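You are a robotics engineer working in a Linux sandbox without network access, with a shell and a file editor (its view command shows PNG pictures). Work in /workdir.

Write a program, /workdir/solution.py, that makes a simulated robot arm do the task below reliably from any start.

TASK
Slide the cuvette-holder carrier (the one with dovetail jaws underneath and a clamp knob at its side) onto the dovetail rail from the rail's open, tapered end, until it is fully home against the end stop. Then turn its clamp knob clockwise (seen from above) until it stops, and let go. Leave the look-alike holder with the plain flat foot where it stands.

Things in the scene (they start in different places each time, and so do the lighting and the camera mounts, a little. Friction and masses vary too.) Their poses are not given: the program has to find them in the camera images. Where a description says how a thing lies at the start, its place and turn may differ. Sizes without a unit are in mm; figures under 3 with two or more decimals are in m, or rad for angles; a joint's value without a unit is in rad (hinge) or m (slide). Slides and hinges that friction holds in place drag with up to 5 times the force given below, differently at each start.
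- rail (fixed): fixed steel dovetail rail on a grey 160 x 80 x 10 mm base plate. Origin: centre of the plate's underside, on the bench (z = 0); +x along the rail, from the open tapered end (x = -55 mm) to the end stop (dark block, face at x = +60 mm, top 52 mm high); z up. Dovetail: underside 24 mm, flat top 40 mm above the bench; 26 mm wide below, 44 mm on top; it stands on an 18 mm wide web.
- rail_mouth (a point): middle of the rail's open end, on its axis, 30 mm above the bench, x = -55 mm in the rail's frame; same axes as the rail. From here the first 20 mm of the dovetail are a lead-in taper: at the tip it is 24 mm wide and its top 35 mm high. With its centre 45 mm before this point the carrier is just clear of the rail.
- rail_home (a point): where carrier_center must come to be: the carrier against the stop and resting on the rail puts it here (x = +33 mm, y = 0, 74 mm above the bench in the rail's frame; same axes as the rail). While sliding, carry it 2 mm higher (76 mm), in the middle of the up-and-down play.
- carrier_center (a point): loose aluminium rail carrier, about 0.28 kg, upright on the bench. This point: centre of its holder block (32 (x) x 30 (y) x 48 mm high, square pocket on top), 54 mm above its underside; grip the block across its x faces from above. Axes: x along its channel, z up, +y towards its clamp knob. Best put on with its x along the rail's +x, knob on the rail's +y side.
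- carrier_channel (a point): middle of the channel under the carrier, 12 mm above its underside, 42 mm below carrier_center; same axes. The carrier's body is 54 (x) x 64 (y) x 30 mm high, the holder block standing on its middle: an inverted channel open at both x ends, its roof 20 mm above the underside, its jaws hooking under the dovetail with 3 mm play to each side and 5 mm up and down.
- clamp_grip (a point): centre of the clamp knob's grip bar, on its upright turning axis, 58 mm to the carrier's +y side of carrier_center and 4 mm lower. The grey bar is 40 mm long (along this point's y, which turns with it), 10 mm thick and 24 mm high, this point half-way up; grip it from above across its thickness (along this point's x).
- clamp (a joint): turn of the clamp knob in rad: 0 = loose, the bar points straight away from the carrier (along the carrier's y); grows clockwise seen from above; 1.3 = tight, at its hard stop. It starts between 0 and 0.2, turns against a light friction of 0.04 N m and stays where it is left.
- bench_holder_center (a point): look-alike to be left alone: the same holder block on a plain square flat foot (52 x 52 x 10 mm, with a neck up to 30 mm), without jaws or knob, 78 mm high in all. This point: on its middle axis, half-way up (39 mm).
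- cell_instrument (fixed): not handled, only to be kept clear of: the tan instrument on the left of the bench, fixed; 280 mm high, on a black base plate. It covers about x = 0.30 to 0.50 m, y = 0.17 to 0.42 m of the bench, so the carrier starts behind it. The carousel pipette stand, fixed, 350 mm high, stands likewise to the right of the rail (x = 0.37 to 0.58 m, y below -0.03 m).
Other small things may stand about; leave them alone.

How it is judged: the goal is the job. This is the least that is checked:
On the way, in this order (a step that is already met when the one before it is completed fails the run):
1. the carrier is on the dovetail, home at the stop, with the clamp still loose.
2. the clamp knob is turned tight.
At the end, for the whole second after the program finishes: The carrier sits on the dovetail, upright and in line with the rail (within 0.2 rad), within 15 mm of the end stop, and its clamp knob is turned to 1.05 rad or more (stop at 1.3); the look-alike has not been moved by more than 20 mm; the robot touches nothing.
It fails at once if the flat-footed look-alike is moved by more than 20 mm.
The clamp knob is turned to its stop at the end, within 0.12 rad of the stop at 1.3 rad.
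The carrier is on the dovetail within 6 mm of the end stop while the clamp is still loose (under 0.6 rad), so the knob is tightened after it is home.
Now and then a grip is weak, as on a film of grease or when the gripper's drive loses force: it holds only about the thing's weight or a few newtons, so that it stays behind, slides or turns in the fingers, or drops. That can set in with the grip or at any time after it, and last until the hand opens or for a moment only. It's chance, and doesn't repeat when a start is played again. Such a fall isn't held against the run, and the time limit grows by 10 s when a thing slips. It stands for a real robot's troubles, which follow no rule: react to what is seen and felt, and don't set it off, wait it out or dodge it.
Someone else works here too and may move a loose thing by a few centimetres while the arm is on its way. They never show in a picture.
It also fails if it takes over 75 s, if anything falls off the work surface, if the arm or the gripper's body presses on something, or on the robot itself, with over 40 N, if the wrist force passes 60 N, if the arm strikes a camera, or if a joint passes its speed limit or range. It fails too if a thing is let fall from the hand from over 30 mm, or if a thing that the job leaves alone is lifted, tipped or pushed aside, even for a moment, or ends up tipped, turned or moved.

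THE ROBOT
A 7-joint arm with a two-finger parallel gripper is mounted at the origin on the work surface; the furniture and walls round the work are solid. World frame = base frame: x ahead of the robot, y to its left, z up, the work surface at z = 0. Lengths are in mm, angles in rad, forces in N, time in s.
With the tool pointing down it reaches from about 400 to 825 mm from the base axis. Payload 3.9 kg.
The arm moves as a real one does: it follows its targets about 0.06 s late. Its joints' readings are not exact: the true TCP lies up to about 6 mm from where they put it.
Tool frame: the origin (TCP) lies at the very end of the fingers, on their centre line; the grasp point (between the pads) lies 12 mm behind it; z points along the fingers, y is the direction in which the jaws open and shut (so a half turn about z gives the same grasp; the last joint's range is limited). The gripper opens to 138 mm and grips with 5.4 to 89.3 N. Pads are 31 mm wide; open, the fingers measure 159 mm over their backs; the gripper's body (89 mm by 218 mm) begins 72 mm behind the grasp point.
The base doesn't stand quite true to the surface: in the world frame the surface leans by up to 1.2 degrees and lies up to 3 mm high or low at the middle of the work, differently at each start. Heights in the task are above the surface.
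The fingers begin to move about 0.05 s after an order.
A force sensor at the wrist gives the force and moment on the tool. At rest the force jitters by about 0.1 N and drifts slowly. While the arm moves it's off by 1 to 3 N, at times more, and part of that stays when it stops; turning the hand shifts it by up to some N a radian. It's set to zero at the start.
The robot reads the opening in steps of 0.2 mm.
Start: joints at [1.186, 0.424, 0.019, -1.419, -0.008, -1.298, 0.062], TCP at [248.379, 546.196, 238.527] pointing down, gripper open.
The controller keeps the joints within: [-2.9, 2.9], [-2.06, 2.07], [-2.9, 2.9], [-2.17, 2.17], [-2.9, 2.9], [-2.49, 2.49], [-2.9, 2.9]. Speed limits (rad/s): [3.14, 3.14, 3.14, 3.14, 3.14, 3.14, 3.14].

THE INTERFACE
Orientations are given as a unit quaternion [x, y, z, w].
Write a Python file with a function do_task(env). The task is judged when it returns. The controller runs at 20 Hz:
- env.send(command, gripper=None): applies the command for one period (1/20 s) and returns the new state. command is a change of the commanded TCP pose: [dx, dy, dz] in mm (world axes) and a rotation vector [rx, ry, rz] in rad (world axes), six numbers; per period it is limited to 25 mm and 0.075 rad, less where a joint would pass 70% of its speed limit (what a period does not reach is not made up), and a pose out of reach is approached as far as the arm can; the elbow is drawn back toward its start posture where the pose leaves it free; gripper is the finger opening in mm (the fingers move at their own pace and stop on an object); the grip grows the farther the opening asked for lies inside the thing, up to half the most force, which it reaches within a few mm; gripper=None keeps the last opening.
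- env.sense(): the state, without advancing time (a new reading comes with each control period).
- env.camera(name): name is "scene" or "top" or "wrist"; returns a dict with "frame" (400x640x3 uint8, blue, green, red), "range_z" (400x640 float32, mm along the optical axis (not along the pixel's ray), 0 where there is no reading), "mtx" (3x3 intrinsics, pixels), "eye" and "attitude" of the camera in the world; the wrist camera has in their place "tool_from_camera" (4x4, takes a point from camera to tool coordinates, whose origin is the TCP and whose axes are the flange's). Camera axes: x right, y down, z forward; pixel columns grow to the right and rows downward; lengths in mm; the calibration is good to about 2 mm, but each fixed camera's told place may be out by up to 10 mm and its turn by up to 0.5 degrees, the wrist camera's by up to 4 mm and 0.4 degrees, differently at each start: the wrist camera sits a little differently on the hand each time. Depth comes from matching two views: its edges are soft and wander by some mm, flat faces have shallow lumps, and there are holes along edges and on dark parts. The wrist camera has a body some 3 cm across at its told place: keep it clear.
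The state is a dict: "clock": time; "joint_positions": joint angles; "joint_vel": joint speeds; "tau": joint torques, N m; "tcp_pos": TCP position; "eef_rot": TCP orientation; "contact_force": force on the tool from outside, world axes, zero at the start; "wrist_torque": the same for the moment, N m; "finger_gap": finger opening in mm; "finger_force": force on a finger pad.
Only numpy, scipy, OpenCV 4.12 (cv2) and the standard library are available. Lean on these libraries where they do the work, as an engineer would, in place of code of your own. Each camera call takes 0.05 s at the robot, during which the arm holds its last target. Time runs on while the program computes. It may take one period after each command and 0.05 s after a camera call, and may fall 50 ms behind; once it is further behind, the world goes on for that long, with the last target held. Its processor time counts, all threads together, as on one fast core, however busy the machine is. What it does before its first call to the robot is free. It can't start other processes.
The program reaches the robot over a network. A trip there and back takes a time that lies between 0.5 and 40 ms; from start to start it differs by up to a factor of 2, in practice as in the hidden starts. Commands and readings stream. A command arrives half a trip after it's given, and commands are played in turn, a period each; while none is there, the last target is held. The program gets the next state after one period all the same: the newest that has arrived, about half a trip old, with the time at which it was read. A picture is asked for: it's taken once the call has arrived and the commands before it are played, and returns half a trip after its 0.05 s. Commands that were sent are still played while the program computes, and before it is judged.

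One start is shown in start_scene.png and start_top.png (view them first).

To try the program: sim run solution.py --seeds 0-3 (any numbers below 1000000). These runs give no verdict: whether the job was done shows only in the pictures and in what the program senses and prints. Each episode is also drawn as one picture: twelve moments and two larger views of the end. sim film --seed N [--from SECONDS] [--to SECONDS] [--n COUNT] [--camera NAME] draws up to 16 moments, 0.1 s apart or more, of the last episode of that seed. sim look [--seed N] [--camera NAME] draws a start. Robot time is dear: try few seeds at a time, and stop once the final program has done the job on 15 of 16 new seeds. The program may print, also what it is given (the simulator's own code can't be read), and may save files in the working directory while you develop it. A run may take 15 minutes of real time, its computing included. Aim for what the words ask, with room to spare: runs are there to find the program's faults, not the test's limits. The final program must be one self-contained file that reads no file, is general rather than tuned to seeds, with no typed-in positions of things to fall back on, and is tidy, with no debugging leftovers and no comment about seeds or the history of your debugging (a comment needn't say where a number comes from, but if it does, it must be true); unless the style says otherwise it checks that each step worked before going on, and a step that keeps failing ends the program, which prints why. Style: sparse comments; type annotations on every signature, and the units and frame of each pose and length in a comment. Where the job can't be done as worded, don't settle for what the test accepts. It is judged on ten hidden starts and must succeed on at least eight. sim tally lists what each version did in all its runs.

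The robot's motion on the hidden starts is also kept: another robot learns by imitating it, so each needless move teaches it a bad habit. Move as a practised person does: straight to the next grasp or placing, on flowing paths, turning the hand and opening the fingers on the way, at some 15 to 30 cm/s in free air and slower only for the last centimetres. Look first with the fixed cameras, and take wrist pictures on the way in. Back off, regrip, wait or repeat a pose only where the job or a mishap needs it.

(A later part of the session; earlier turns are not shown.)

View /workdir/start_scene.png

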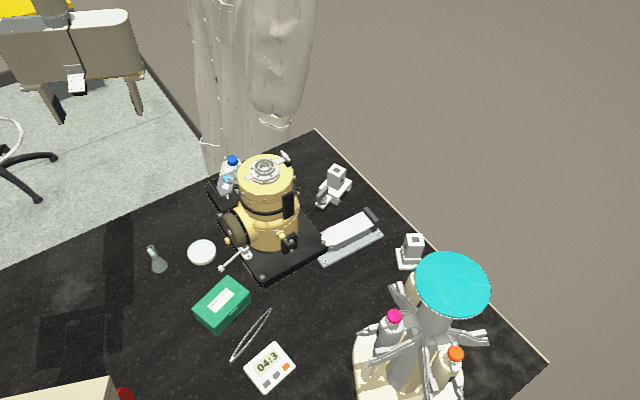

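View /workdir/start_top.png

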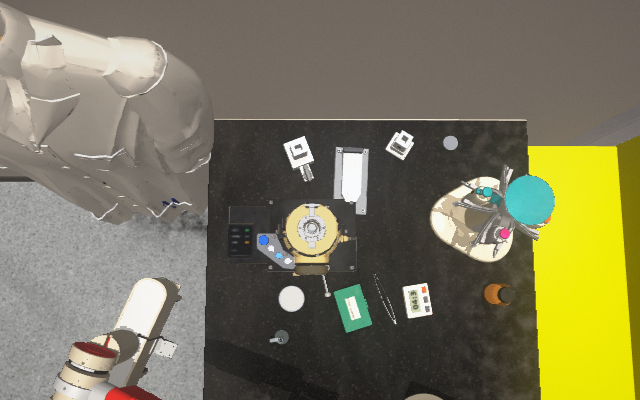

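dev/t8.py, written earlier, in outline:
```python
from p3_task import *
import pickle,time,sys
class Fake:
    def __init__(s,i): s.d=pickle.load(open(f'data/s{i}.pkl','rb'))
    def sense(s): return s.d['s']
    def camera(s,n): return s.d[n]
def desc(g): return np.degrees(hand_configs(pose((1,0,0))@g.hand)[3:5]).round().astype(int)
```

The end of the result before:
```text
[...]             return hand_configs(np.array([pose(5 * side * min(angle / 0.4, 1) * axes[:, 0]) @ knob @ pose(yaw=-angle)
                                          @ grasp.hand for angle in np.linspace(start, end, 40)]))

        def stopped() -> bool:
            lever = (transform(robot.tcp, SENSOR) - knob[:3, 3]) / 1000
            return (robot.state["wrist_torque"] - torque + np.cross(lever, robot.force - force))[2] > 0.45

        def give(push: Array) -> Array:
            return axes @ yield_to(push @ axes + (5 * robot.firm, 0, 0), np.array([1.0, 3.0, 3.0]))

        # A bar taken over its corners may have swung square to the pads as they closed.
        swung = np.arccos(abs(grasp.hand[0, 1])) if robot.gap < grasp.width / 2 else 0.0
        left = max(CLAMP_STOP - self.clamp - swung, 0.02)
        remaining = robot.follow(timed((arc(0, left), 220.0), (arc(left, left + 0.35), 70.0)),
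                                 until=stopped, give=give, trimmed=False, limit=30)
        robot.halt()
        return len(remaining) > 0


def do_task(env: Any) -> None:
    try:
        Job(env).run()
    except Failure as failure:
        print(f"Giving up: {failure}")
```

```bash
cd /workdir; export OMP_NUM_THREADS=1 OPENBLAS_NUM_THREADS=1; cat > dev/t22.py <<'E'
from t8 import *
import sys
tiles=[]
ids=[300,310,41,103,80,90,91,81,125,20]
for i in ids:
    f=Fake(i);d=f.d
    tcp=rigid(Rotation.from_quat(d['s']['eef_rot']),d['s']['tcp_pos'])
    top,bench=registered(fixed_view(d['top']),View.of(d['wrist'],tcp@true_mount(d['wrist'],d['s']['finger_gap'])))
    ground, points = bench.frame(), top.points(2)
    bare = (abs(bench.height(points)) < 5) & ~top.bright(top.probe(points)[1])
    low, high = np.percentile(points[bare, :2], (1, 99), axis=0)
    points = points[np.all((points[:, :2] > low) & (points[:, :2] < high - (20, 0)), axis=1)]
    rail, rs = search(top, RAIL, ground, points, spacing=6)
    points = points[np.any(abs(transform(np.linalg.inv(rail), points))[:, :2] > (90, 68), axis=1)]
    a=search(top,CARRIER,ground,points); b=search(top,TAIL,ground,points)
    print(i,rail[:2,3].round(), 'C',a[0][:2,3].round(),round(a[1],2),'T',b[0][:2,3].round(),round(b[1],2), 'knob',agreement(top,KNOB,(b[0]@pose((0,58,0)))[None]).round(2))
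    im=d['top']['frame'].copy()
    for c,col in ((a[0],(0,255,0)),(b[0],(0,0,255))):
        u=top.project(transform(c,np.array([[0,0,78.],[0,78,62]])))[0].astype(int);cv2.line(im,tuple(u[0]),tuple(u[1]),col,1)
    if i in (300,90,103,41): tiles.append(im)
cv2.imwrite("pics/a.png",cv2.resize(np.vstack([np.hstack(tiles[:2]),np.hstack(tiles[2:])]),None,fx=1.4,fy=1.4))
E
python dev/t22.py
```

View /workdir/pics/a.png

```text
300 [575.  64.] C [485. 190.] 0.24 T [265. 153.] 0.28 knob [0.44]
310 [557.  78.] C [451. 186.] 0.13 T [479. 200.] 0.28 knob [0.5]
41 [514.  83.] C [554. 341.] 0.19 T [479. 288.] 0.24 knob [0.73]
103 [496. 132.] C [510. 294.] 0.26 T [256. 153.] 0.28 knob [0.25]
80 [483. 112.] C [ 502. -111.] 0.05 T [489. 284.] 0.32 knob [0.83]
90 [477. 174.] C [375. 230.] 0.11 T [258. 156.] 0.32 knob [0.59]
91 [615. 121.] C [492. 307.] 0.01 T [485. 299.] 0.34 knob [0.8]
81 [479. 103.] C [493. 310.] 0.33 T [493. 312.] 0.37 knob [0.72]
125 [577. 154.] C [474. 364.] 0.33 T [247. 153.] 0.23 knob [-0.06]
20 [492.  47.] C [465. 167.] 0.56 T [461. 167.] 0.56 knob [0.81]
```

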